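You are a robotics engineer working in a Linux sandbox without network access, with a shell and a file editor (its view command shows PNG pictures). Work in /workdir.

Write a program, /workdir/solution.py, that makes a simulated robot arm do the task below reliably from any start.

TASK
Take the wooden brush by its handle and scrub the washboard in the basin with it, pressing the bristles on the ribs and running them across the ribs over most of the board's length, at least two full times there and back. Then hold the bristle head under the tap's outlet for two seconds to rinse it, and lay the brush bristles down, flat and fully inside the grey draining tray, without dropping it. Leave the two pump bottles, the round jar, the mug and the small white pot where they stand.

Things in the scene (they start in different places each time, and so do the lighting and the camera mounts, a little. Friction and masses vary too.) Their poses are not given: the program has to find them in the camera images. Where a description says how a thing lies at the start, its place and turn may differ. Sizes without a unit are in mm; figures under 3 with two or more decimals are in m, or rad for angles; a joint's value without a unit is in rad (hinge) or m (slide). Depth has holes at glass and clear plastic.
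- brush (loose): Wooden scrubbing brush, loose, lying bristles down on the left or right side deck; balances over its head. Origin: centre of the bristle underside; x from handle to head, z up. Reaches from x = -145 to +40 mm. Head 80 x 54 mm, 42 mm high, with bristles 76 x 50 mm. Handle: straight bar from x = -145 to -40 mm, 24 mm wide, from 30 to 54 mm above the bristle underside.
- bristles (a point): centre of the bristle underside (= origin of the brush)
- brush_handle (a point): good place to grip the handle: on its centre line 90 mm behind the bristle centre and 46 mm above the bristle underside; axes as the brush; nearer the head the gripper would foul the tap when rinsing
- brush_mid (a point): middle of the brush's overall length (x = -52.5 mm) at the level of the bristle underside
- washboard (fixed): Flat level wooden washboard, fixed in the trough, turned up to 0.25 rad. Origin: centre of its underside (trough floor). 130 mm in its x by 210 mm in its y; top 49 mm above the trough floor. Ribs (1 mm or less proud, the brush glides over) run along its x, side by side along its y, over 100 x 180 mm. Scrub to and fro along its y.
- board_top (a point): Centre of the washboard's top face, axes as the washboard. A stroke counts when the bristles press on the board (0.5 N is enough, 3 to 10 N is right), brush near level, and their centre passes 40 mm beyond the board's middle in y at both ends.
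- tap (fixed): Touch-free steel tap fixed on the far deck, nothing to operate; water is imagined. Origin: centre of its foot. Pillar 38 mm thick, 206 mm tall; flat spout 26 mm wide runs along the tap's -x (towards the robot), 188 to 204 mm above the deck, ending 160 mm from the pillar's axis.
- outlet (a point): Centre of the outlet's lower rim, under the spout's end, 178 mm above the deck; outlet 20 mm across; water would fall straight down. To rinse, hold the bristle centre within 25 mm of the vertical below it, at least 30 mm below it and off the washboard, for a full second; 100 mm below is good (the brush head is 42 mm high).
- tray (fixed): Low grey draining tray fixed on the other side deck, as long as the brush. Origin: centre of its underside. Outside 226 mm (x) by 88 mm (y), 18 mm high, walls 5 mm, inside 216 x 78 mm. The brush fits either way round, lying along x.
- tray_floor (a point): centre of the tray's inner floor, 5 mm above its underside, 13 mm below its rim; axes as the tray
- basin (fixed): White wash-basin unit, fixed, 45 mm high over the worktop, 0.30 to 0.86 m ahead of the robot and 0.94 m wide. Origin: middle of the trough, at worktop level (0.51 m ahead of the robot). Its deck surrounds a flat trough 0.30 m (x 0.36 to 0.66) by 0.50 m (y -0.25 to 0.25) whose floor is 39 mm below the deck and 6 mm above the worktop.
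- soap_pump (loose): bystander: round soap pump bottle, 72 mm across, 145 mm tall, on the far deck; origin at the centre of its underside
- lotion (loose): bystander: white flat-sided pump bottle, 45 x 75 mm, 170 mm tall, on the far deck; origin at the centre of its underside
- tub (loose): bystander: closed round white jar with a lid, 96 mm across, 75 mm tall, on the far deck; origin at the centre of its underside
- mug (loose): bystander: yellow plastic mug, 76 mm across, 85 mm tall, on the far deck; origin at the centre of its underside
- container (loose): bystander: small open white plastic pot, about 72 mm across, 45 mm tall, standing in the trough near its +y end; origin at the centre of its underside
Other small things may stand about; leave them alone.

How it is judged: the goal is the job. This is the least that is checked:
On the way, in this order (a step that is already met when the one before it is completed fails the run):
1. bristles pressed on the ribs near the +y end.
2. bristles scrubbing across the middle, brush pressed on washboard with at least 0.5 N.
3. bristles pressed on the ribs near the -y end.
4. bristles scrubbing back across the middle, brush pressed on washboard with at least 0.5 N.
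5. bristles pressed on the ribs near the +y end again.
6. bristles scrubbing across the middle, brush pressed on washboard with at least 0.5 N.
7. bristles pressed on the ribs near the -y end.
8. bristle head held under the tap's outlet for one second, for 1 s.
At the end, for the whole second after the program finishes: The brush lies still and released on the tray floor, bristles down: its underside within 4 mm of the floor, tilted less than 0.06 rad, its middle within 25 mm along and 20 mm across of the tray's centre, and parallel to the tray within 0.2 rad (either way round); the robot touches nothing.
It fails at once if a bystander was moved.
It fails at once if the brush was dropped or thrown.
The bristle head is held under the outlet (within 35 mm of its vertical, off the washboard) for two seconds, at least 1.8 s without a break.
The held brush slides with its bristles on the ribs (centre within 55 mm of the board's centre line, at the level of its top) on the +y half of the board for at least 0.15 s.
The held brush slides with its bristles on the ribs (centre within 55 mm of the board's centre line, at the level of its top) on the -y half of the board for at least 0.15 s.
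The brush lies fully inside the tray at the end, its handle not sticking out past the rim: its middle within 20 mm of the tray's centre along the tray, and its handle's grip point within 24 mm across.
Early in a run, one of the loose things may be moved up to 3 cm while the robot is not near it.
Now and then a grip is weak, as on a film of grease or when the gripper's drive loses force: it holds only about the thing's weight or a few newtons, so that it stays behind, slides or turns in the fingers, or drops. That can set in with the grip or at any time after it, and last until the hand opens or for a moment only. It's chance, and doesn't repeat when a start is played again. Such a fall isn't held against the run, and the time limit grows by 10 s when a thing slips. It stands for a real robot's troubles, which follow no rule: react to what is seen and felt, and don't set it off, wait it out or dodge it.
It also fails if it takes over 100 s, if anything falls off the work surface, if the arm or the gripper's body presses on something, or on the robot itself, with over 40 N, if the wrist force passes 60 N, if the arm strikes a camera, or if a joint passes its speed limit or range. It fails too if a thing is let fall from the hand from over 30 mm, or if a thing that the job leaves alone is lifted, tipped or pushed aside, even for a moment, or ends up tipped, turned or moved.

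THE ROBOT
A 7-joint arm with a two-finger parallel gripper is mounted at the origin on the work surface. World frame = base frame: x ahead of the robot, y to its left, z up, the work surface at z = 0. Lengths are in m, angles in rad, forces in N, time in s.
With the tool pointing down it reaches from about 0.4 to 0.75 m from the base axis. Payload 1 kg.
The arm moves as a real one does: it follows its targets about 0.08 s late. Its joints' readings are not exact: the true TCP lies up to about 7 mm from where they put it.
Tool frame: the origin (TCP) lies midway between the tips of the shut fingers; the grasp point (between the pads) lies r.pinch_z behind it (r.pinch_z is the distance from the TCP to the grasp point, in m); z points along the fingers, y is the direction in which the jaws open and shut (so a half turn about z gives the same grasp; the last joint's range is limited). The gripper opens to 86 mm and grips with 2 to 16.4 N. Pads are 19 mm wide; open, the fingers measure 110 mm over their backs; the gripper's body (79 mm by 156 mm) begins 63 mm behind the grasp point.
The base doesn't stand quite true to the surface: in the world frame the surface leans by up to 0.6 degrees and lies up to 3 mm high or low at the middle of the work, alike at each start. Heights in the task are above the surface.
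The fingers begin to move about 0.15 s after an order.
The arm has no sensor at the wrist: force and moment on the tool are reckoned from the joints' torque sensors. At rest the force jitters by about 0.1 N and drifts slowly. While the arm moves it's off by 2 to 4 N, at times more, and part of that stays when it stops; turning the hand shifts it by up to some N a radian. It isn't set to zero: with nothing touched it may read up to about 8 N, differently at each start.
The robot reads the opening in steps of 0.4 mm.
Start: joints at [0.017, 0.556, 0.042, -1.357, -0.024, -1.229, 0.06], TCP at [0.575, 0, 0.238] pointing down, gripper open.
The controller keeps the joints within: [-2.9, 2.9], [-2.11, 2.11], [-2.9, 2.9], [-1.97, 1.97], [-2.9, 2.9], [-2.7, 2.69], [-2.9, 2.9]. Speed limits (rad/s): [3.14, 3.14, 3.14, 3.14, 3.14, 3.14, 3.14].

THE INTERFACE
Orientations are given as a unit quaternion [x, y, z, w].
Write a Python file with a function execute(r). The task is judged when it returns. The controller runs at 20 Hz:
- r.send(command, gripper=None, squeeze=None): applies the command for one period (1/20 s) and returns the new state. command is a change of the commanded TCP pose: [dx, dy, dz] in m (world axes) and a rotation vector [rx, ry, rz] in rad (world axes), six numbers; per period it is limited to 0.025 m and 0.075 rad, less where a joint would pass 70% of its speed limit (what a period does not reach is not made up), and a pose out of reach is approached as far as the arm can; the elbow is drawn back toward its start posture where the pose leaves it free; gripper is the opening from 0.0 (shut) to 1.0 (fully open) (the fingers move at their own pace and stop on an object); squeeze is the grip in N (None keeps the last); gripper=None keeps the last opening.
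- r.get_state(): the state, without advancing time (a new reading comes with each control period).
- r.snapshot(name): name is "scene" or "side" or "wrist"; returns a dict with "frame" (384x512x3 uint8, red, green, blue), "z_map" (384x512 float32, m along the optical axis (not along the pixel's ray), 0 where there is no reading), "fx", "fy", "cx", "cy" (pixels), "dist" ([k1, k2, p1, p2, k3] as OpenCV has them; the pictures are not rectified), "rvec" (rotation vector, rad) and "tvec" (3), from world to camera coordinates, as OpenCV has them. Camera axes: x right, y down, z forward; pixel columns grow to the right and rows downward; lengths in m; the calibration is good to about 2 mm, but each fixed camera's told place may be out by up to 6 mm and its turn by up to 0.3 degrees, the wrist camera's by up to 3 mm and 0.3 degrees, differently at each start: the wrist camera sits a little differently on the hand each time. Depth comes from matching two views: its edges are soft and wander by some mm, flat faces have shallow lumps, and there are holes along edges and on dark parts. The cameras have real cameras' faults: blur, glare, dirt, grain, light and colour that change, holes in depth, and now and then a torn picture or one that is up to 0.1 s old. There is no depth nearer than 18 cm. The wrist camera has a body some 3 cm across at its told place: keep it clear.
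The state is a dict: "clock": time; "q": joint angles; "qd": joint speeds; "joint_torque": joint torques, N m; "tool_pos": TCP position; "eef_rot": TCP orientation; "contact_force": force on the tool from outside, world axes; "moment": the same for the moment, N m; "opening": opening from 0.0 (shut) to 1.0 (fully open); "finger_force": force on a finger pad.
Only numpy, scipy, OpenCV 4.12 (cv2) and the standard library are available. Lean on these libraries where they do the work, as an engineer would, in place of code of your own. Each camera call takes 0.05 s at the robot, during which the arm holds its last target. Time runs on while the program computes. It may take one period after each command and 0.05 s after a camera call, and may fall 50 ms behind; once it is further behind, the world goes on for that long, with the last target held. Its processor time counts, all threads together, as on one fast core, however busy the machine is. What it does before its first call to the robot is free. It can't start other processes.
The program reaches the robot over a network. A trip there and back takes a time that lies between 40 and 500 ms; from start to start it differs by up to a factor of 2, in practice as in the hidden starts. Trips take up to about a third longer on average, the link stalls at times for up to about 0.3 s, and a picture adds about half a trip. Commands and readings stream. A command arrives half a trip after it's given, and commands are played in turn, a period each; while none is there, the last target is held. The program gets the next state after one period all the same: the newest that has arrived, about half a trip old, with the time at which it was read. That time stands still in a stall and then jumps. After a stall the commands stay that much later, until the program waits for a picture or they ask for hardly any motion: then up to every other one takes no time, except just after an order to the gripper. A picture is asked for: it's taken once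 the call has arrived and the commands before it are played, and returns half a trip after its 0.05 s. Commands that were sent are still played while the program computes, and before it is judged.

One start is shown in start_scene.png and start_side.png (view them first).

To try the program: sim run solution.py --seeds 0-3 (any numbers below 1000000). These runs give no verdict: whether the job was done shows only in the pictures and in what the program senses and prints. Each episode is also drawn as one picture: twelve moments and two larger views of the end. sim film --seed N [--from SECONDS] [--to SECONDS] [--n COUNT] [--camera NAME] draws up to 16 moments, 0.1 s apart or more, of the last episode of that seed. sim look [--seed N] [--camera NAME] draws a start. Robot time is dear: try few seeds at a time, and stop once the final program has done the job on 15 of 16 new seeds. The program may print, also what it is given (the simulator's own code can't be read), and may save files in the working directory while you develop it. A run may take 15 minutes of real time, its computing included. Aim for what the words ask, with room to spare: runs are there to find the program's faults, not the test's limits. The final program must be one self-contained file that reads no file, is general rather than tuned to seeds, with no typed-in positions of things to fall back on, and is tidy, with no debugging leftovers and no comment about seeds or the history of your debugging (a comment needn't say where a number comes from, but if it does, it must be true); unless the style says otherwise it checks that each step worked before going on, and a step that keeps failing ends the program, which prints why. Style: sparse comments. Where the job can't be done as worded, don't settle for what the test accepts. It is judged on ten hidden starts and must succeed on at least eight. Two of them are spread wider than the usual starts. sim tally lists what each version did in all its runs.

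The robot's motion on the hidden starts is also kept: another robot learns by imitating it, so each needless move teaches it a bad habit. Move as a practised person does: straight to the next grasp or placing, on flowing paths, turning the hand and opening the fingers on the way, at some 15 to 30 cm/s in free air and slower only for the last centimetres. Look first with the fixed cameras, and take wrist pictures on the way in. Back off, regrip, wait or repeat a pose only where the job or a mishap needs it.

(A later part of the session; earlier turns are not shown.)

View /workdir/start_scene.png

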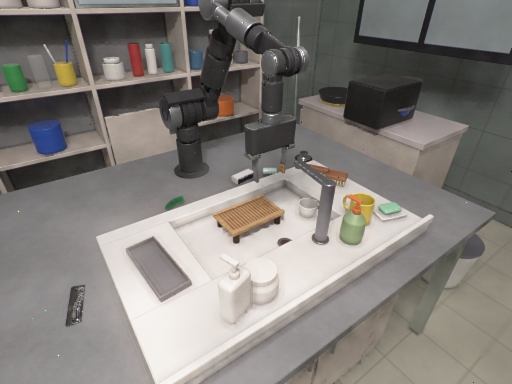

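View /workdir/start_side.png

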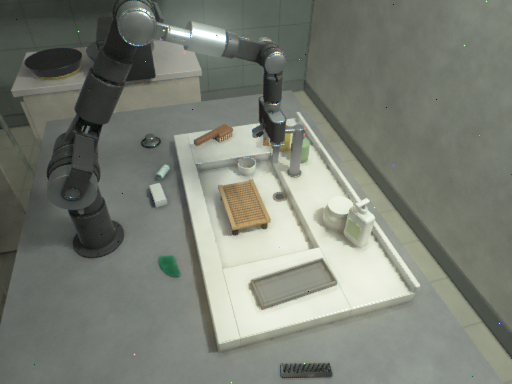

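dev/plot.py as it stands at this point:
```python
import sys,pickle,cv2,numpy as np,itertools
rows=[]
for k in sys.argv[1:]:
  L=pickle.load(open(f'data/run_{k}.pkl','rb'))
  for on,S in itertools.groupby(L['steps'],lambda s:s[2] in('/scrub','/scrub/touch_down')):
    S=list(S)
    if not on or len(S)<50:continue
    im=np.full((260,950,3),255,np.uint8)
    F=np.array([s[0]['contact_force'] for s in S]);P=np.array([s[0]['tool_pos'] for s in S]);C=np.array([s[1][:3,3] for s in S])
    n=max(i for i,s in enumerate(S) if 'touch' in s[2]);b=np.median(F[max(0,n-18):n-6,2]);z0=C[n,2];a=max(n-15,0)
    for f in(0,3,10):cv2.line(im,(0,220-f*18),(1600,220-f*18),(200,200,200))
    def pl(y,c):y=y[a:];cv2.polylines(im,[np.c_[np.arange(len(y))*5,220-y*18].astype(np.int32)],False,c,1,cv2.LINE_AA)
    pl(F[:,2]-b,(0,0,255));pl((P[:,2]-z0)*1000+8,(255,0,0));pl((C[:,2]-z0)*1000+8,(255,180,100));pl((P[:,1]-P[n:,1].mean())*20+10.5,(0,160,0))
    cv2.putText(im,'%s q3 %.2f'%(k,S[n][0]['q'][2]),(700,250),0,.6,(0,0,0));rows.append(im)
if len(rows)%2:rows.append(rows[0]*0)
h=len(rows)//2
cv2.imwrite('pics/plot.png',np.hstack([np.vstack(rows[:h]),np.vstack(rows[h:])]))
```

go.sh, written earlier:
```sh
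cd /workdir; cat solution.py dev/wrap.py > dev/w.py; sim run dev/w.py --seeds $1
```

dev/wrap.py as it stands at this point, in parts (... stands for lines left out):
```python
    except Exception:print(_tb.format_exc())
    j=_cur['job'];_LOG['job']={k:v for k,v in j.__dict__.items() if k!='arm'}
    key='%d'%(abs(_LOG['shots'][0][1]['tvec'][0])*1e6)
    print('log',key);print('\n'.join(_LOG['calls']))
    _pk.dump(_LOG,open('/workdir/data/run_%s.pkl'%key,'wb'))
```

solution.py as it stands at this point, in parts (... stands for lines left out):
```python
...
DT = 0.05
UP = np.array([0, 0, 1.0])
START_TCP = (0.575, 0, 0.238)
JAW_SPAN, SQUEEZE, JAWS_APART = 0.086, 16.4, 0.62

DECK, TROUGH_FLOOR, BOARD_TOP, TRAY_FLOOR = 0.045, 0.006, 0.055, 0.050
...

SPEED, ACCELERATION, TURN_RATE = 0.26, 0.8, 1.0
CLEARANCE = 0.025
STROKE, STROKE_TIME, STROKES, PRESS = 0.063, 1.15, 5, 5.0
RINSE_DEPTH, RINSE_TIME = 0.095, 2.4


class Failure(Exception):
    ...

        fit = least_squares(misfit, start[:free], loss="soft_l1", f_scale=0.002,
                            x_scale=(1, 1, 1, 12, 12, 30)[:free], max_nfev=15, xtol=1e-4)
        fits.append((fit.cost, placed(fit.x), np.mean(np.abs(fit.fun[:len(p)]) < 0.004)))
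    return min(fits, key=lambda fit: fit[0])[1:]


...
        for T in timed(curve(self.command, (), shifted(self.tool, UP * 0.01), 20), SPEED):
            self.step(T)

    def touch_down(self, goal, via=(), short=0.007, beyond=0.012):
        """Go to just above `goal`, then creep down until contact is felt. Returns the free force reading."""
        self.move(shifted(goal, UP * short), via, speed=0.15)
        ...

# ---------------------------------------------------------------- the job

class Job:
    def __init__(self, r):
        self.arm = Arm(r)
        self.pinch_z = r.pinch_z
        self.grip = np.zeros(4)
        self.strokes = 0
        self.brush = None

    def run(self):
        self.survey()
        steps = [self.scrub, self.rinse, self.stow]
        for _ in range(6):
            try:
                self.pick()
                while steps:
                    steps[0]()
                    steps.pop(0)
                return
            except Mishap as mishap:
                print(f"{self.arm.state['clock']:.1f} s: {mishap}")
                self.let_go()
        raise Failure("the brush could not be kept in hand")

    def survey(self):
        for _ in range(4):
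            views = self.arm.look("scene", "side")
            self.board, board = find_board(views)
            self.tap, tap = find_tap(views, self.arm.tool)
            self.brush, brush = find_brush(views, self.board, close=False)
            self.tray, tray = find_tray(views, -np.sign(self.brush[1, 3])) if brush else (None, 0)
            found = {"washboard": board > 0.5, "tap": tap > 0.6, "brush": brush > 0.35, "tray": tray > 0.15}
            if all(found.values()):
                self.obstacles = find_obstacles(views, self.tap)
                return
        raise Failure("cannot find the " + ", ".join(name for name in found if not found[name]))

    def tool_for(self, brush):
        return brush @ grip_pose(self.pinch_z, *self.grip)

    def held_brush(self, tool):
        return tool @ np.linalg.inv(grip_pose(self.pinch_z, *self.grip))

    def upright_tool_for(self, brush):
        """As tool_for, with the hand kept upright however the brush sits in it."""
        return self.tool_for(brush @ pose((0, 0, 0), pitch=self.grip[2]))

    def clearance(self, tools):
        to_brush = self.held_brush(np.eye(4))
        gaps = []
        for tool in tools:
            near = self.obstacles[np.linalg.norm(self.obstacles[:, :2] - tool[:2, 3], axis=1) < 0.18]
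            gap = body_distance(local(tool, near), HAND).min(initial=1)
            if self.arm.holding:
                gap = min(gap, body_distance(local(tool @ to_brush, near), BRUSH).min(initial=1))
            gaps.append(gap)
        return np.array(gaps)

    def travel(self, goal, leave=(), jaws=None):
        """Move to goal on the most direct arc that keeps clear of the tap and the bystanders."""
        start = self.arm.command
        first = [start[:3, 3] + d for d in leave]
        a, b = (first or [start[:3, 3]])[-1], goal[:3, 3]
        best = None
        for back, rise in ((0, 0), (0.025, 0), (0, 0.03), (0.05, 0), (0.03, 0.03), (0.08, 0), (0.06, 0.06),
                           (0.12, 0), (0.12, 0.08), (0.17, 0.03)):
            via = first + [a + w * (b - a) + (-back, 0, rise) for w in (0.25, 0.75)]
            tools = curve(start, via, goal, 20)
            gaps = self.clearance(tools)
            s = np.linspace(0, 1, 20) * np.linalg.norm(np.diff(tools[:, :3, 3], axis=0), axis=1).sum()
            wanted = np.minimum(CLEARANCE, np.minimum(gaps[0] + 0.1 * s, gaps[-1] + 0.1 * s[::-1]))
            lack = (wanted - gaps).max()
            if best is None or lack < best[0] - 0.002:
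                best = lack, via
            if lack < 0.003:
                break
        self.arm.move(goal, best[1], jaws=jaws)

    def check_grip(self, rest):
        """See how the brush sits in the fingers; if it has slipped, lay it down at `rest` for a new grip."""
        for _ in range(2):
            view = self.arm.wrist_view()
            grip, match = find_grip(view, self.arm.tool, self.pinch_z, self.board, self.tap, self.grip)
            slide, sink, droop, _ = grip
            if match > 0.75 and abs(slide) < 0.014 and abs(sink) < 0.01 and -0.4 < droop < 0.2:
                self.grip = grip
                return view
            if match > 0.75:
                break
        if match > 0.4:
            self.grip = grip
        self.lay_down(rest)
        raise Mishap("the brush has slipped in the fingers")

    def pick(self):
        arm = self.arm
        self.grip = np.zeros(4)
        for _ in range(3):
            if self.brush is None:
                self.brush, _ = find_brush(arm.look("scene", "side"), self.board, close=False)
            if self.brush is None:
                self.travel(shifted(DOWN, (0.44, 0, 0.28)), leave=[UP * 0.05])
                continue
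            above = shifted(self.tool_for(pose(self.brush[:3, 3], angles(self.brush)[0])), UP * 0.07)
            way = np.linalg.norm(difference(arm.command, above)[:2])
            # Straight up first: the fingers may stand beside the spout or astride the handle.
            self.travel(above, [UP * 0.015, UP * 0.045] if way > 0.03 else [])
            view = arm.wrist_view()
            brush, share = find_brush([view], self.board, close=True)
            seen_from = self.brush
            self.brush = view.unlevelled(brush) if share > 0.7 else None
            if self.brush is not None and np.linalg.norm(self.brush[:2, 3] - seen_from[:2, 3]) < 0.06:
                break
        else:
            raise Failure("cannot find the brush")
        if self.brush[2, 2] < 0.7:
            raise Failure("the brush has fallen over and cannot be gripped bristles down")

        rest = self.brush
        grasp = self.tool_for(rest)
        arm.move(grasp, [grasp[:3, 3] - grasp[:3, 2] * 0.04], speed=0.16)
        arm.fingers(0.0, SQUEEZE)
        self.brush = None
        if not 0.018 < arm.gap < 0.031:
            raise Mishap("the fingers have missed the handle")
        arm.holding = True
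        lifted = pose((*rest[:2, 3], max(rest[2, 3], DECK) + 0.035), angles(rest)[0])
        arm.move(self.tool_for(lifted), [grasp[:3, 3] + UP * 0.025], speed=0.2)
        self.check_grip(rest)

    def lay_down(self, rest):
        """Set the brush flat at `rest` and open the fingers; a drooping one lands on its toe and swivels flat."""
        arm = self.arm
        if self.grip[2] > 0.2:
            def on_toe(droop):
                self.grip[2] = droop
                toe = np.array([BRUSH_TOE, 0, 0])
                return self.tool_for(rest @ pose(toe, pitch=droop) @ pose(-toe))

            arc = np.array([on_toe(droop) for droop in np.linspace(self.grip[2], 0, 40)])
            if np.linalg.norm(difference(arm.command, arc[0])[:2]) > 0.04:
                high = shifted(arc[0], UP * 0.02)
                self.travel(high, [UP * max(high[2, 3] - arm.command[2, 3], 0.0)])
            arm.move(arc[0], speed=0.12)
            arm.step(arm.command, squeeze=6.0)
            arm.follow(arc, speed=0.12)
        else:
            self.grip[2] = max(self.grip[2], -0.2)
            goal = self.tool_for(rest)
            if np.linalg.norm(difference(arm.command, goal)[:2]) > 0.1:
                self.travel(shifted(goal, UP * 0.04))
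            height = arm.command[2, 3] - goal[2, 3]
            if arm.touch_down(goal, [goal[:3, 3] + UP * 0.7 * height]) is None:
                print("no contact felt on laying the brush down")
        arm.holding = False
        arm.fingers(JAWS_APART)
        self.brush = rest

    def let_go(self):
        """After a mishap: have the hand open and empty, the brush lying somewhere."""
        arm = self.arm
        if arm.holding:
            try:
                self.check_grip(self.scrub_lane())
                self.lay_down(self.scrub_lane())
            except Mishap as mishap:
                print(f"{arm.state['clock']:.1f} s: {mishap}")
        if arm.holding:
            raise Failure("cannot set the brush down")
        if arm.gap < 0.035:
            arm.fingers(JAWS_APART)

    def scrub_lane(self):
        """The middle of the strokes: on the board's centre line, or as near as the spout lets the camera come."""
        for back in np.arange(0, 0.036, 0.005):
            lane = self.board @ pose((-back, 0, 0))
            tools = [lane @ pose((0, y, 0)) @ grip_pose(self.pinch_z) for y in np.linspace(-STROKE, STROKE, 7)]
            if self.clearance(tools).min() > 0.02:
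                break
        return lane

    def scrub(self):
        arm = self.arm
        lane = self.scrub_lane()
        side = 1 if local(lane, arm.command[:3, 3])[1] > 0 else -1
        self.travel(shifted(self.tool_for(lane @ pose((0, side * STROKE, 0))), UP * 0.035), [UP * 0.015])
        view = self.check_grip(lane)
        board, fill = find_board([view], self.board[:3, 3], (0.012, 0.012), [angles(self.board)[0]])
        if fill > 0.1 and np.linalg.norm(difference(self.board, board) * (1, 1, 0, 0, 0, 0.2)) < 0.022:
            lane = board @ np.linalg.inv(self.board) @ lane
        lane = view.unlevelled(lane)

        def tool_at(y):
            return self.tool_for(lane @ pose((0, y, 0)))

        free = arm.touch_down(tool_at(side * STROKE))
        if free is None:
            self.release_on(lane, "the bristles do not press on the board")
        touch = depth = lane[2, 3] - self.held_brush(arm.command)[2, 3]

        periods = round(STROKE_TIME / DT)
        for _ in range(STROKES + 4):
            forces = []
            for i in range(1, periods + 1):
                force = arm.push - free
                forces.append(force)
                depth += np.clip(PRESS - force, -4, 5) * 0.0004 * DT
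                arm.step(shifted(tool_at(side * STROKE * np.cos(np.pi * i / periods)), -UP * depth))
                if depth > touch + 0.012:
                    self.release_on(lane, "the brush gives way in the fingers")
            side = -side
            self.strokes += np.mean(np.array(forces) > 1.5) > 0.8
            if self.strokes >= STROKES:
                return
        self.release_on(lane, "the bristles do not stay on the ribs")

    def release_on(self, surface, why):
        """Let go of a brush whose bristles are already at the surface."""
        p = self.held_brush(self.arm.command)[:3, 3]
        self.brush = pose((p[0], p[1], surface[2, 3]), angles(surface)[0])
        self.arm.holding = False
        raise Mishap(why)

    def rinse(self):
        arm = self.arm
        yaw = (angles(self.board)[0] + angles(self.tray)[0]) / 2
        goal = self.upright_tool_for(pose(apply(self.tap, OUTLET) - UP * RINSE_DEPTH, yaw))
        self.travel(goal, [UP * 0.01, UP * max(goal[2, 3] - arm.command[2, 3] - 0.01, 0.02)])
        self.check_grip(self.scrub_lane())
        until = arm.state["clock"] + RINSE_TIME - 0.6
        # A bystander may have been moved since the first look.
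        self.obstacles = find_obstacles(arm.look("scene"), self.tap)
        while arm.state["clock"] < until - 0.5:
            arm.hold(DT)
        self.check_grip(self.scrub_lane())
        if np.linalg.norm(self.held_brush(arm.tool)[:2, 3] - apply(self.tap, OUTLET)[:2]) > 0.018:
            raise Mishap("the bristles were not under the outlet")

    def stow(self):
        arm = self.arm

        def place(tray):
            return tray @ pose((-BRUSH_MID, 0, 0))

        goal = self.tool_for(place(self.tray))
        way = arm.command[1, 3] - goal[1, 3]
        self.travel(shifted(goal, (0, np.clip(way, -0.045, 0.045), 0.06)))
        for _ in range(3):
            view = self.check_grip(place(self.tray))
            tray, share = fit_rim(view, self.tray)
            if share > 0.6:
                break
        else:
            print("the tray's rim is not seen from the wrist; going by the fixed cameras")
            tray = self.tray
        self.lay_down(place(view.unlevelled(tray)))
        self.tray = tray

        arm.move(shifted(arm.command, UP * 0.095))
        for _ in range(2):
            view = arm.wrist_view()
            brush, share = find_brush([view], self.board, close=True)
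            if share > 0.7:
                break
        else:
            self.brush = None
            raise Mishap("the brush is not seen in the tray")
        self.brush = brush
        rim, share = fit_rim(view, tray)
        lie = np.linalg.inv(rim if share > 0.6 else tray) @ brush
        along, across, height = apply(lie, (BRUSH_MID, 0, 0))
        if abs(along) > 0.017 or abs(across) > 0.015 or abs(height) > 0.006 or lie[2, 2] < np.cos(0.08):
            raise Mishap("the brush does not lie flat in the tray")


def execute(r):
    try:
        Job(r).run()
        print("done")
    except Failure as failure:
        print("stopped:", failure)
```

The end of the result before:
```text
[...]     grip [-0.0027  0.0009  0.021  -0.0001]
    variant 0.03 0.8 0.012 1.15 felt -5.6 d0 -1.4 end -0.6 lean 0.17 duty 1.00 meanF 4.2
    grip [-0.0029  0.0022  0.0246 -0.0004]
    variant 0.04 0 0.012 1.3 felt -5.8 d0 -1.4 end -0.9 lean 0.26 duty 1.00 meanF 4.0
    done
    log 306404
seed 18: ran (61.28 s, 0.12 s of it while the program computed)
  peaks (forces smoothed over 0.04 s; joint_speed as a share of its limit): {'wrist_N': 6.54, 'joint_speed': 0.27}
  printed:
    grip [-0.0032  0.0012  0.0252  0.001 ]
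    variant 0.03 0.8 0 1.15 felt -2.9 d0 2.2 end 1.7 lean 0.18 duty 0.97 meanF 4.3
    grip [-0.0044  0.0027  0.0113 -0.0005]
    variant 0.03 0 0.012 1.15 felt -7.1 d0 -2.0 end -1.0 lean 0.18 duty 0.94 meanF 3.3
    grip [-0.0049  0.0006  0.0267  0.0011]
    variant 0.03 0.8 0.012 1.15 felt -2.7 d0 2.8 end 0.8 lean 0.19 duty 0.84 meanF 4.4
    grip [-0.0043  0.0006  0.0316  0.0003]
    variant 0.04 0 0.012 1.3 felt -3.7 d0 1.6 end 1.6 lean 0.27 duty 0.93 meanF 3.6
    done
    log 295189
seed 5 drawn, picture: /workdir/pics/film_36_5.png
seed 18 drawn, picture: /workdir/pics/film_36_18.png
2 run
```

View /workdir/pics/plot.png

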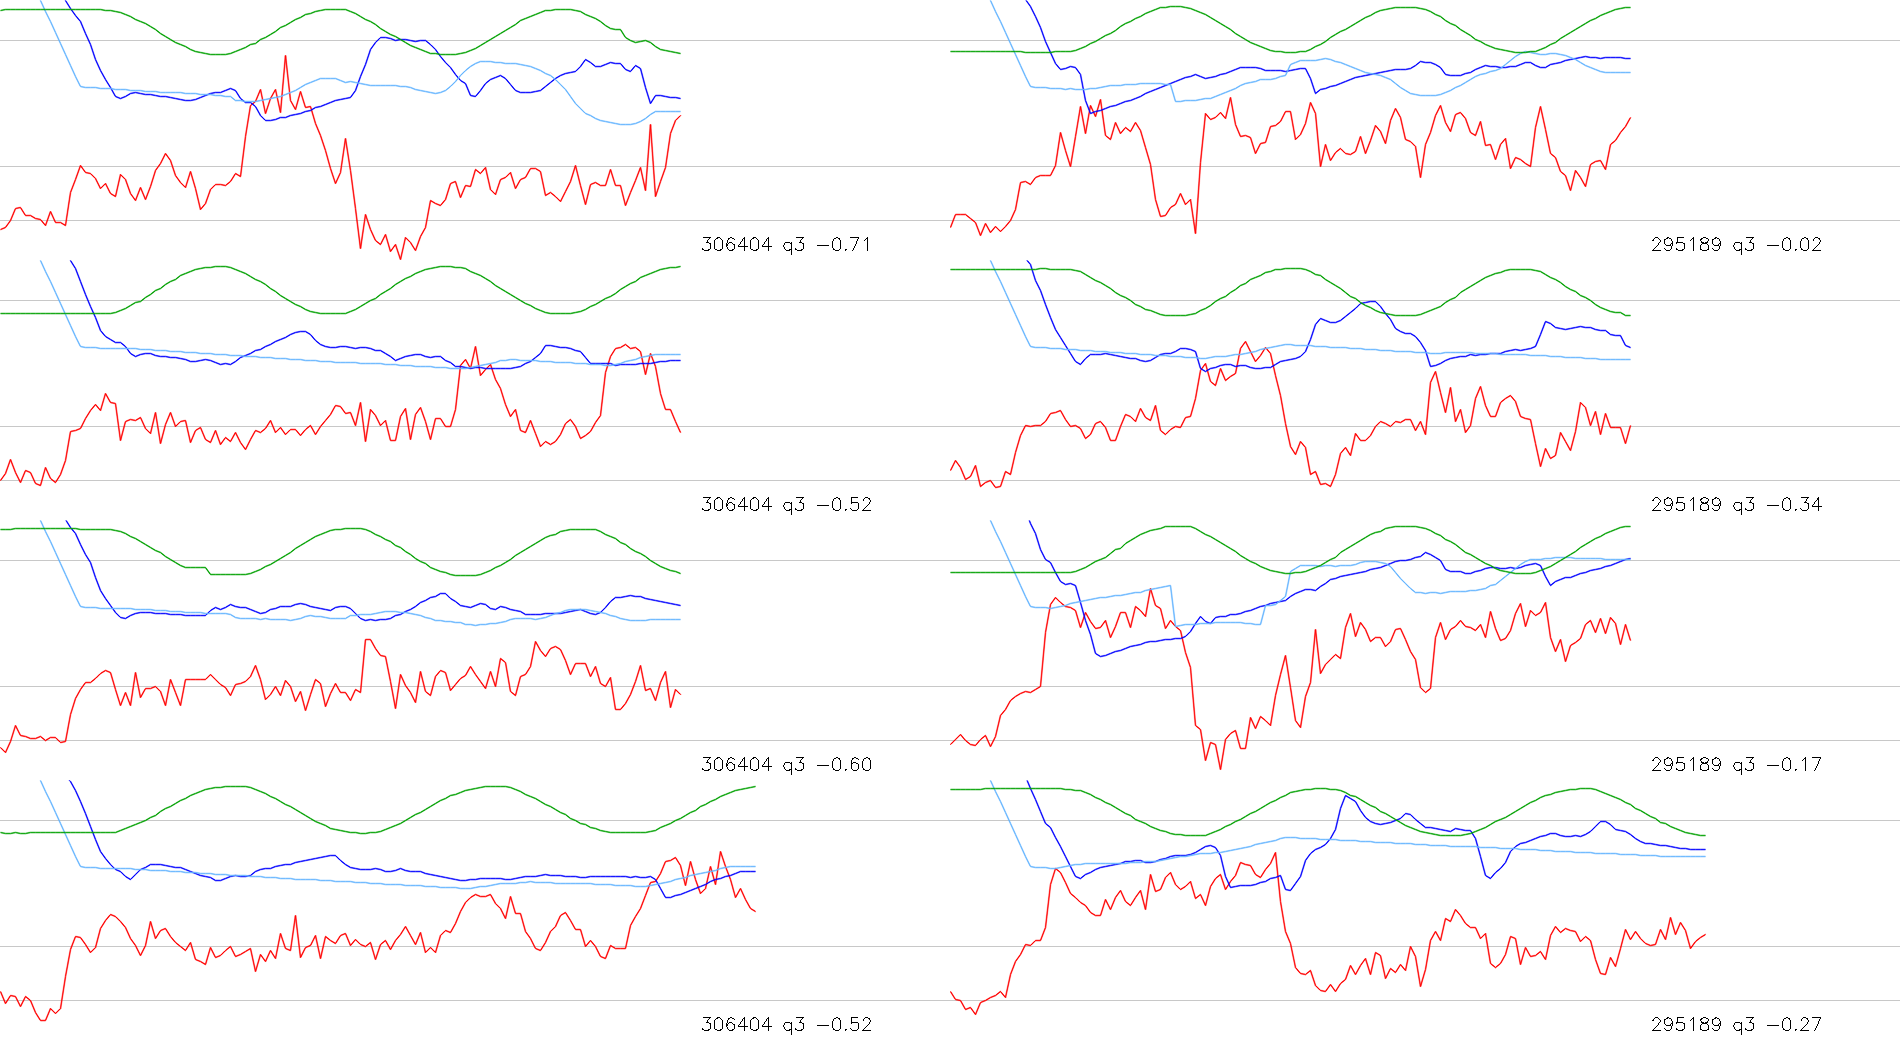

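```bash
cd /workdir; python3 - <<'E'
s=open('solution.py').read()
def rep(a,b):
    global s
    assert s.count(a)==1,(a,s.count(a))
    s=s.replace(a,b)
rep('''JAW_SPAN, SQUEEZE, JAWS_APART = 0.086, 16.4, 0.62''','''JAW_SPAN, SQUEEZE, JAWS_APART, JAWS_NARROW = 0.086, 16.4, 0.62, 0.47''')
rep('''STROKE, STROKE_TIME, STROKES, PRESS = 0.063, 1.15, 5, 5.0
RINSE_DEPTH, RINSE_TIME = 0.095, 2.4
''','''STROKE, STROKE_PERIODS, STROKE_BEND = 0.063, 23, 0.013
TOE_DOWN, LEAN_RATE, LEAN_PLANNED = 0.08, 0.032, 0.28
RINSE_DEPTH = 0.095
LAST_ATTEMPT = 85.0
''')
rep('''        fits.append((fit.cost, placed(fit.x), np.mean(np.abs(fit.fun[:len(p)]) < 0.004)))
''','''        agree = np.abs(fit.fun[:len(p)]) < 0.004
        whole = agree.any() and np.ptp(local(placed(fit.x), p[agree])[:, 0]) > 0.115
        fits.append((fit.cost, placed(fit.x), agree.mean() * (1.0 if whole else 0.5)))
''')
a=s.index('    def touch_down(');b=s.index('    def look(')
s=s[:a]+'''    def touch_down(self, start, via, reach):
        """Go to `start`, then creep down until contact is felt. Returns the force read in free air, or None."""
        self.move(start, via, speed=0.15)
        readings = []
        while self.command[2, 3] > start[2, 3] - reach:
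            self.step(shifted(self.command, -UP * 0.01 * DT))
            readings.append(self.push)
            free = np.median(readings[:9])
            if len(readings) > 5 and min(readings[-2:]) > free + 1.7:
                return free
        return None

    def fingers(self, opening, squeeze=None):
        """Order the fingers, and wait until they squeeze the handle, have shut, or have let go of it."""
        self.step(self.command, opening, squeeze)
        for _ in range(40):
            self.step(self.command)
            if opening > 0 and self.gap > 0.03:
                break
            if opening == 0 and (self.gap < 0.012 or (self.gap < 0.031 and self.state["finger_force"] > 3)):
                break

'''+s[b:]
a=s.index('class Job:')
s=s[:a]+'''class Job:
    def __init__(self, r):
        self.arm = Arm(r)
        self.pinch_z = r.pinch_z
        self.grip = np.zeros(4)  # slide, sink, droop, aside: see grip_pose
        self.brush = None  # where it was last seen or let go
        self.passes = 0
        self.steps = [self.scrub, self.rinse, self.stow]

    def run(self):
        self.survey()
        for attempt in range(8):
            try:
                self.pick(first=attempt == 0)
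                while self.steps:
                    self.steps[0]()
                    self.steps.pop(0)
                return
            except Mishap as mishap:
                why = str(mishap)
                print(f"{self.arm.state['clock']:.1f} s: {why}")
                self.let_go()
            if self.arm.state["clock"] > LAST_ATTEMPT:
                break
        raise Failure(f"too many mishaps, last of all: {why}")

    def survey(self):
        for _ in range(4):
            views = self.arm.look("scene", "side")
            self.board, board = find_board(views)
            self.tap, tap = find_tap(views, self.arm.tool)
            self.brush, brush = find_brush(views, self.board, close=False)
            self.tray, tray = find_tray(views, -np.sign(self.brush[1, 3])) if brush else (None, 0)
            found = {"washboard": board > 0.5, "tap": tap > 0.6, "brush": brush > 0.25, "tray": tray > 0.15}
            if all(found.values()):
                self.obstacles = find_obstacles(views, self.tap)
                return
        raise Failure("cannot find the " + ", ".join(name for name in found if not found[name]))

    def tool_for(self, brush):
        return brush @ grip_pose(self.pinch_z, *self.grip)

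    def held_brush(self, tool):
        return tool @ np.linalg.inv(grip_pose(self.pinch_z, *self.grip))

    def clearance(self, tools):
        to_brush = self.held_brush(np.eye(4))
        gaps = []
        for tool in tools:
            near = self.obstacles[np.linalg.norm(self.obstacles[:, :2] - tool[:2, 3], axis=1) < 0.19]
            gap = body_distance(local(tool, near), HAND).min(initial=1)
            if self.arm.holding:
                gap = min(gap, body_distance(local(tool @ to_brush, near), BRUSH).min(initial=1))
            gaps.append(gap)
        return np.array(gaps)

    def travel(self, goal, leave=(), jaws=None):
        """Move to goal on the most direct arc that keeps clear of the tap and the bystanders."""
        start = self.arm.command
        first = [start[:3, 3] + d for d in leave]
        a, b = (first or [start[:3, 3]])[-1], goal[:3, 3]
        best = None
        for back, rise in ((0, 0), (0.025, 0), (0, 0.03), (0.05, 0), (0.03, 0.03), (0.08, 0), (0.06, 0.06),
                           (0.12, 0), (0.12, 0.08), (0.17, 0.03)):
            via = first + [a + w * (b - a) + (-back, 0, rise) for w in (0.25, 0.75)]
            tools = curve(start, via, goal, 20)
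            gaps = self.clearance(tools)
            s = np.linspace(0, 1, 20) * np.linalg.norm(np.diff(tools[:, :3, 3], axis=0), axis=1).sum()
            wanted = np.minimum(CLEARANCE, np.minimum(gaps[0] + 0.1 * s, gaps[-1] + 0.1 * s[::-1]))
            lack = (wanted - gaps).max()
            if best is None or lack < best[0] - 0.002:
                best = lack, via
            if lack < 0.003:
                break
        self.arm.move(goal, best[1], jaws=jaws)

    def see_grip(self):
        """Measure how the brush sits in the fingers. Returns the view, and whether it sits as it should."""
        for _ in range(3):
            view = self.arm.wrist_view()
            grip, match = find_grip(view, self.arm.tool, self.pinch_z, self.board, self.tap, self.grip)
            if match > 0.8:
                break
        firm = match > 0.8 and abs(grip[0]) < 0.016 and abs(grip[1]) < 0.011 and -0.2 < grip[2] - self.grip[2] < 0.15
        if match > 0.4:
            self.grip = grip
        if firm:
            self.grip[1] = 0.0 if abs(grip[1]) < 0.005 else grip[1]
        return view, firm

    def check_grip(self, rest):
        view, firm = self.see_grip()
        if not firm:
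            self.lay_down(rest)
            raise Mishap("the brush has slipped in the fingers")
        return view

    def choose_grip(self, brush):
        """Tilt the hand back as far as it will lean forward in scrubbing, and as the tap demands."""
        tilt = 0.0
        if self.steps[0] == self.scrub:
            tilt = next((t for t in (0.12, 0.18, 0.24) if self.plan_strokes(t)[1] <= 0.005), 0.3)
        for tilt in np.arange(tilt, 0.65, 0.1):
            self.grip = np.array([0, 0, tilt, 0])
            grasp = self.tool_for(brush)
            ways = [shifted(grasp, d * w) for d in (-grasp[:3, 2], UP) for w in (0, 0.035, 0.07)]
            if self.clearance(ways).min() > 0.015:
                break
        return grasp

    def pick(self, first):
        arm = self.arm
        for _ in range(4):
            if self.brush is None:
                self.brush, _ = find_brush(arm.look("scene", "side"), self.board, close=False)
            if self.brush is None:
                self.travel(shifted(DOWN, (0.44, 0, 0.28)), [UP * 0.03])
                continue
            expected = pose(self.brush[:3, 3], angles(self.brush)[0])
            grasp = self.choose_grip(expected)
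            above = shifted(grasp, -grasp[:3, 2] * 0.07)
            # Straight up first: the fingers may stand beside the spout or astride the handle.
            far = np.linalg.norm(difference(arm.command, above)[:2]) > 0.04
            self.travel(above, [UP * 0.015, UP * 0.045] if far else [])
            view = arm.wrist_view()
            brush, share = find_brush([view], self.board, close=True)
            self.brush = view.unlevelled(brush) if share > 0.7 else None
            if share > 0.7 and np.linalg.norm(difference(expected, brush) * (1, 1, 0, 0, 0, 0.06)) < 0.06:
                break
        else:
            raise Failure("cannot find the brush")
        if brush[2, 2] < 0.7:
            raise Failure("the brush has fallen over and cannot be gripped bristles down")

        rest = self.brush
        grasp = self.choose_grip(rest)
        cramped = rest[2, 3] < DECK - 0.012
        if cramped:
            arm.step(arm.command, JAWS_NARROW)
        arm.move(grasp, [grasp[:3, 3] - grasp[:3, 2] * 0.045], speed=0.06 if cramped else 0.16)
        arm.fingers(0.0, SQUEEZE)
        if not 0.018 < arm.gap < 0.031:
            raise Mishap("the fingers have missed the handle")
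        arm.holding = True
        lifted = pose((*rest[:2, 3], max(rest[2, 3], DECK) + 0.035), angles(rest)[0])
        arm.move(self.tool_for(lifted), [grasp[:3, 3] + UP * 0.025], speed=0.2)
        self.check_grip(rest)
        self.brush = None

    def land(self, brush, toe_down):
        """Touch down toe first, so that the grip's give takes up the overshoot."""
        self.grip[2] -= toe_down
        start = shifted(self.tool_for(brush), UP * (toe_down * (BRUSH_TOE - GRIP[0]) + 0.005))
        height = self.arm.command[2, 3] - start[2, 3]
        return self.arm.touch_down(start, [start[:3, 3] + UP * 0.7 * height], start[2, 3] + 0.007
                                   - self.tool_for(brush)[2, 3])

    def lay_down(self, rest):
        """Set the brush flat at `rest` and open the fingers; a drooping one lands on its toe and swivels flat."""
        arm = self.arm
        droop = self.grip[2]
        tilt = float(np.clip(-angles(arm.command @ DOWN)[1], -0.2, 0.3))
        if droop > tilt + 0.15:
            toe = np.array([BRUSH_TOE, 0, 0])
            arc = np.array([rest @ pose(toe, pitch=d - tilt) @ pose(-toe) @ grip_pose(self.pinch_z, *self.grip[:2], d)
                            for d in np.linspace(droop, tilt, 40)])
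            if np.linalg.norm(difference(arm.command, arc[0])[:2]) > 0.06:
                high = shifted(arc[0], UP * 0.02)
                self.travel(high, [UP * max(high[2, 3] - arm.command[2, 3], 0.0)])
            arm.move(arc[0], [arc[0, :3, 3] + UP * 0.7 * (arm.command[2, 3] - arc[0, 2, 3])], speed=0.12)
            self.brush = rest
            arm.step(arm.command, squeeze=7.0)
            arm.follow(arc, speed=0.12)
        else:
            if np.linalg.norm(difference(arm.command, self.tool_for(rest))[:2]) > 0.08:
                self.travel(shifted(self.tool_for(rest), UP * 0.04))
            if self.land(rest, 0.03) is None:
                print("no contact felt on laying the brush down")
        self.brush = rest
        arm.holding = False
        arm.fingers(JAWS_APART)

    def let_go(self):
        """After a mishap: have the hand open and empty, and a guess at where the brush lies."""
        arm = self.arm
        if arm.holding:
            try:
                self.see_grip()
                self.lay_down(self.resting_place())
            except Mishap as mishap:
                if arm.holding:
                    raise Failure(f"cannot set the brush down: {mishap}")
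        if self.brush is None:
            held = self.held_brush(arm.tool)
            self.brush = pose((*held[:2, 3], ground_height(held[None, :3, 3], self.board, 0)[0]), angles(held)[0])
        if arm.gap < 0.03:
            arm.fingers(JAWS_APART)

    def resting_place(self):
        return self.board @ pose((-0.02, 0, 0))

    def plan_strokes(self, droop):
        """Bristle places along a stroke from +y to -y in the board's frame, and their offset from the spout.

        The stroke bends a little toward constant reach, because the arm's height wavers when its shoulder reverses.
        """
        y = STROKE * np.cos(np.linspace(0, np.pi, STROKE_PERIODS + 1))
        reach = np.linalg.norm(apply(self.board, np.c_[0 * y + GRIP[0], y, 0 * y])[:, :2], axis=1)
        bend = (reach.max() + reach.min()) / 2 - reach
        bend *= min(1, STROKE_BEND / bend.max())
        for back in np.arange(0, 0.036, 0.005):
            line = np.c_[np.maximum(bend - back, -0.035), y, 0 * y]
            if self.stroke_clearance(line, droop - LEAN_PLANNED) > 0.018:
                break
        return line, back

    def stroke_clearance(self, line, droop):
        grip = grip_pose(self.pinch_z, *self.grip[:2], droop)
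        return self.clearance([self.board @ pose(p) @ grip for p in line[[0, 6, 9, 12, 15, 18, -1]]]).min()

    def scrub(self):
        arm = self.arm
        line, _ = self.plan_strokes(self.grip[2])
        side = 1 if local(self.board, arm.command[:3, 3])[1] > 0 else -1
        self.travel(self.tool_for(self.board @ pose(line[::side][0] + UP * 0.035, pitch=TOE_DOWN)), [UP * 0.012])
        view = self.check_grip(self.resting_place())
        board, fill = find_board([view], self.board[:3, 3], (0.012, 0.012), [angles(self.board)[0]])
        if fill < 0.1 or np.linalg.norm(difference(self.board, board) * (1, 1, 0, 0, 0, 0.2)) > 0.022:
            board = self.board
        board = view.unlevelled(board)

        free = self.land(board @ pose(line[::side][0]), TOE_DOWN)
        if free is None:
            self.release_on(board, "the bristles do not press on the board")
        height = self.held_brush(arm.command)[2, 3] - board[2, 3]
        forces, crossed, goal = [], False, -side
        for stroke in range(9):
            for p in line[::side][1:]:
                forces.append(arm.push - free)
                force, y = np.mean(forces[-3:]), local(board, self.held_brush(arm.tool)[:3, 3])[1]
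                if force > 1.3:
                    crossed |= abs(y) < 0.015
                    if crossed and goal * y > 0.046:
                        self.passes, crossed, goal = self.passes + 1, False, -goal
                crossed &= goal * y > -0.03
                # The wrist leans into the brush; the pads' friction turns that into a steady few newtons.
                self.grip[2] -= (LEAN_RATE + 0.01 * np.clip(2 - force, 0, 2)) * DT
                height += (0.0006 * np.clip(force - 4, 0, 3) - 0.0005) * DT
                arm.step(self.tool_for(board @ pose(p + UP * height)))
            side = -side
            if self.passes >= 4 and stroke >= 2:
                return
            if stroke > 0 and np.mean(forces[-35:]) < 1.4:
                self.release_on(board, "the grip is too weak to press with")
            if self.grip[2] < -0.3 or self.stroke_clearance(line, self.grip[2] - 0.04) < 0.012:
                break
        self.release_on(board, "the bristles do not stay on the ribs")

    def release_on(self, surface, why):
        """Give up the grip on a brush whose bristles are already at the surface."""
        held = self.held_brush(self.arm.command)
        self.brush = pose((*held[:2, 3], surface[2, 3]), angles(held)[0])
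        self.arm.holding = False
        raise Mishap(why)

    def rinse(self):
        arm = self.arm
        outlet = apply(self.tap, OUTLET)
        yaw = (angles(self.board)[0] + angles(self.tray)[0]) / 2
        # The hand must not lean toward the spout, even if that tips the brush up a little.
        goal = self.tool_for(pose(outlet - UP * RINSE_DEPTH, yaw, min(self.grip[2] + 0.08, 0)))
        self.travel(goal, [UP * 0.01, UP * max(goal[2, 3] - arm.command[2, 3] - 0.01, 0.02)])
        self.check_grip(self.resting_place())
        since = arm.state["clock"]
        # A bystander may have been moved since the first look.
        seen = find_obstacles(arm.look("scene", "side"), self.tap)
        self.obstacles = seen[body_distance(local(self.held_brush(arm.tool), seen), BRUSH) > 0.015]
        while arm.state["clock"] < since + 1.5:
            arm.hold(DT)
        self.check_grip(self.resting_place())
        if np.linalg.norm(self.held_brush(arm.tool)[:2, 3] - outlet[:2]) > 0.018:
            raise Mishap("the bristles were not under the outlet")

    def stow(self):
        arm = self.arm
        in_tray = pose((-BRUSH_MID, 0, 0))
        goal = self.tool_for(self.tray @ in_tray)
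        aside = np.clip(arm.command[1, 3] - goal[1, 3], -0.045, 0.045)
        self.travel(shifted(goal, (0, aside, 0.06)))
        view, _ = self.see_grip()
        for _ in range(3):
            tray, share = fit_rim(view, self.tray)
            if share > 0.6:
                self.tray = tray
                break
            view = arm.wrist_view()
        else:
            print("the tray's rim is not seen from the wrist; going by the fixed cameras")
        self.lay_down(view.unlevelled(self.tray) @ in_tray)

        arm.move(shifted(arm.command, UP * 0.08))
        for _ in range(2):
            view = arm.wrist_view()
            brush, share = find_brush([view], self.board, close=True)
            if share > 0.7:
                break
        else:
            raise Mishap("the brush is not seen in the tray")
        self.brush = brush
        tray, share = fit_rim(view, self.tray)
        lie = np.linalg.inv(tray if share > 0.6 else self.tray) @ brush
        along, across, height = apply(lie, (BRUSH_MID, 0, 0))
        if abs(along) > 0.016 or abs(across) > 0.014 or abs(height) > 0.005 or lie[2, 2] < np.cos(0.08):
            raise Mishap("the brush does not lie flat in the tray")


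def execute(r):
    try:
        Job(r).run()
        print("done")
    except Failure as failure:
        print("stopped:", failure)
'''
rep("    def pick(self, first):","    def pick(self):");rep("self.pick(first=attempt == 0)","self.pick()");rep("for attempt in range(8)","for _ in range(8)")
open('solution.py','w').write(s)
w=open('dev/wrap.py').read()
w=w.replace("    print('log',key);","""    if j.brush is not None and hasattr(j,'tray') and j.tray is not None:print('lie',(apply(np.linalg.inv(j.tray)@j.brush,(BRUSH_MID,0,0))*1000).round(1),'passes',j.passes)
    print('log',key);""")
open('dev/wrap.py','w').write(w)
E
bash dev/go.sh 0,2,7,13; python3 dev/plot.py 302070 333505 322795 319549
```

View /workdir/pics/plot.png

```text
seed 0: ran (41.6 s, 0.33 s of it while the program computed)
  peaks (forces smoothed over 0.04 s; joint_speed as a share of its limit): {'wrist_N': 6.61, 'joint_speed': 0.55}
  printed:
    8.1 s: the brush has slipped in the fingers
    26.1 s: the brush has slipped in the fingers
    done
    lie [ 4.2 -1.5 -0.1] passes 4
    log 302070
      0.7 find_board [562.3, -36.5, 55.0, 0.173, 0.0, 0.0] 0.97 (34 ms)
      0.7 find_tap [751.7, 9.1, 45.0, 0.161, 0.0, 0.0] 1.00 (12 ms)
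      0.7 find_brush [571.1, 371.7, 43.6, -0.012, 0.0, 0.0] 0.80 (44 ms)
      0.7 find_tray [502.2, -321.6, 50.0, 0.109, 0.0, 0.0] 0.92 (48 ms)
      3.8 find_brush [565.5, 371.0, 44.7, -0.001, 0.0, 0.0] 1.00 (28 ms)
      6.6 find_grip [0.0082, 0.0017, 0.4536, -0.0008] 0.99 (33 ms)
      9.4 find_brush [561.8, 373.5, 44.8, 0.024, 0.0, 0.0] 1.00 (31 ms)
     12.0 find_grip [-0.0008, 0.0042, 0.3839, 0.0004] 0.99 (24 ms)
     14.5 find_grip [-0.0, 0.0024, 0.3798, -0.0003] 0.99 (24 ms)
     14.5 find_board [557.0, -29.3, 55.0, 0.188, 0.0, 0.0] 0.68 (26 ms)
     23.8 find_grip [-0.0011, 0.0015, 0.2823, -0.0019] 0.99 (27 ms)
     27.6 find_brush [544.6, -40.7, 54.9, 0.177, 0.0, 0.0] 1.00 (20 ms)
     30.6 find_grip [-0.0035, 0.0019, 0.0171, -0.0003] 0.99 (37 ms)
     32.1 find_grip [-0.0041, 0.0, 0.0448, -0.0] 1.00 (23 ms)
     34.2 find_grip [-0.004, 0.0, 0.0761, 0.0] 1.00 (25 ms)
     36.2 find_grip [-0.003, 0.0012, 0.0186, -0.0006] 0.99 (37 ms)
     36.2 fit_rim [500.1, -310.9, 50.0, 0.116, 0.0, 0.0] 1.00 (15 ms)
     40.1 find_brush [556.3, -304.2, 49.9, 0.146, 0.0, 0.0] 1.00 (24 ms)
     40.1 fit_rim [500.3, -311.9, 50.0, 0.118, 0.0, 0.0] 1.00 (8 ms)
seed 2: ran (46.75 s, 0.11 s of it while the program computed)
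  peaks (forces smoothed over 0.04 s; joint_speed as a share of its limit): {'wrist_N': 7.17, 'joint_speed': 0.5}
  printed:
    21.4 s: the bristles do not stay on the ribs
    done
    lie [ 6.4  0.1 -0.2] passes 5
    log 333505
      0.8 find_board [539.8, -97.1, 55.0, 0.158, 0.0, 0.0] 0.96 (27 ms)
      0.8 find_tap [745.7, 39.4, 45.0, 0.132, 0.0, 0.0] 0.95 (4 ms)
      0.8 find_brush [515.4, -392.4, 44.7, -0.164, 0.0, 0.0] 0.91 (24 ms)
      0.8 find_tray [524.0, 369.1, 50.0, -0.237, 0.0, 0.0] 0.41 (16 ms)
      3.9 find_brush [522.0, -380.8, 44.8, -0.189, 0.0, 0.0] 1.00 (17 ms)
      6.8 find_grip [-0.0039, 0.0006, 0.15, -0.0005] 0.99 (29 ms)
      8.7 find_grip [-0.0038, 0.0007, 0.1547, 0.0001] 0.98 (26 ms)
      8.7 find_board [529.5, -85.6, 55.0, 0.171, 0.0, 0.0] 0.37 (28 ms)
     24.2 find_brush [538.6, -18.5, 54.8, 0.172, 0.0, 0.0] 1.00 (31 ms)
     26.9 find_grip [-0.0036, 0.0009, 0.1605, -0.0003] 0.98 (23 ms)
     28.2 find_grip [-0.0034, -0.0016, 0.1848, 0.0008] 0.98 (30 ms)
     28.2 find_board [528.6, -94.2, 55.0, 0.168, 0.0, 0.0] 0.60 (36 ms)
     36.4 find_grip [-0.0037, 0.0, 0.0407, -0.0] 1.00 (35 ms)
     38.7 find_grip [-0.0039, -0.0, 0.0767, 0.0] 1.00 (22 ms)
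     41.1 find_grip [-0.0045, 0.0014, -0.0224, -0.0014] 0.99 (28 ms)
     41.1 fit_rim [518.0, 367.4, 50.0, -0.234, 0.0, 0.0] 1.00 (15 ms)
     45.3 find_brush [575.1, 353.3, 49.8, -0.245, 0.0, 0.0] 1.00 (22 ms)
     45.3 fit_rim [517.6, 368.5, 50.0, -0.231, 0.0, 0.0] 1.00 (13 ms)
seed 7: ran (27.73 s, 0.42 s of it while the program computed)
  peaks (forces smoothed over 0.04 s; joint_speed as a share of its limit): {'wrist_N': 7.38, 'joint_speed': 0.35}
  printed:
    done
    lie [ 6.9 -1.  -0.2] passes 4
    log 322795
      0.6 find_board [471.3, -45.3, 55.0, 0.242, 0.0, 0.0] 0.96 (21 ms)
      0.6 find_tap [706.0, -54.8, 45.0, 0.116, 0.0, 0.0] 0.99 (8 ms)
      0.6 find_brush [501.5, -313.9, 44.9, 0.049, 0.0, 0.0] 0.96 (21 ms)
      0.6 find_tray [485.7, 371.9, 50.0, 0.034, 0.0, 0.0] 0.66 (11 ms)
      3.4 find_brush [504.9, -308.1, 44.9, 0.091, 0.0, 0.0] 1.00 (24 ms)
      6.1 find_grip [-0.0035, 0.0012, 0.1775, -0.0026] 0.99 (39 ms)
      7.9 find_grip [-0.0026, 0.0013, 0.1402, -0.0015] 0.99 (35 ms)
      7.9 find_board [466.9, -37.4, 55.0, 0.248, 0.0, 0.0] 0.35 (32 ms)
     17.6 find_grip [-0.0039, -0.0, -0.0968, 0.0] 1.00 (22 ms)
     19.6 find_grip [-0.0045, -0.0, -0.0589, -0.0] 1.00 (32 ms)
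     22.2 find_grip [-0.0034, 0.0013, -0.07, -0.0038] 0.99 (50 ms)
     22.2 fit_rim [487.6, 372.2, 50.0, 0.04, 0.0, 0.0] 1.00 (13 ms)
     26.2 find_brush [546.9, 374.4, 49.8, 0.055, 0.0, 0.0] 1.00 (27 ms)
     26.2 fit_rim [487.5, 372.9, 50.0, 0.04, 0.0, 0.0] 1.00 (12 ms)
seed 13: stopped at 62.47 s: the arm or the gripper's body pressed on something with over 40 N (gripper body/arm wrist3 on brush_c2) (62.47 s, 0.67 s of it while the program computed)
  peaks (forces smoothed over 0.04 s; joint_speed as a share of its limit): {'wrist_N': 51.46, 'joint_speed': 0.71}
  printed:
    18.1 s: the bristles do not stay on the ribs
    no contact felt on laying the brush down
    34.9 s: the brush has slipped in the fingers
    40.2 s: the brush has left the fingers
    51.6 s: the brush has slipped in the fingers
seed 0 drawn, picture: /workdir/pics/film_40_0.png
seed 2 drawn, picture: /workdir/pics/film_40_2.png
seed 7 drawn, picture: /workdir/pics/film_40_7.png
seed 13 drawn, picture: /workdir/pics/film_40_13.png
4 run
Traceback (most recent call last):
  File "/workdir/dev/plot.py", line 4, in <module>
    L=pickle.load(open(f'data/run_{k}.pkl','rb'))
                  ~~~~^^^^^^^^^^^^^^^^^^^^^^^^^^
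FileNotFoundError: [Errno 2] No such file or directory: 'data/run_319549.pkl'
```

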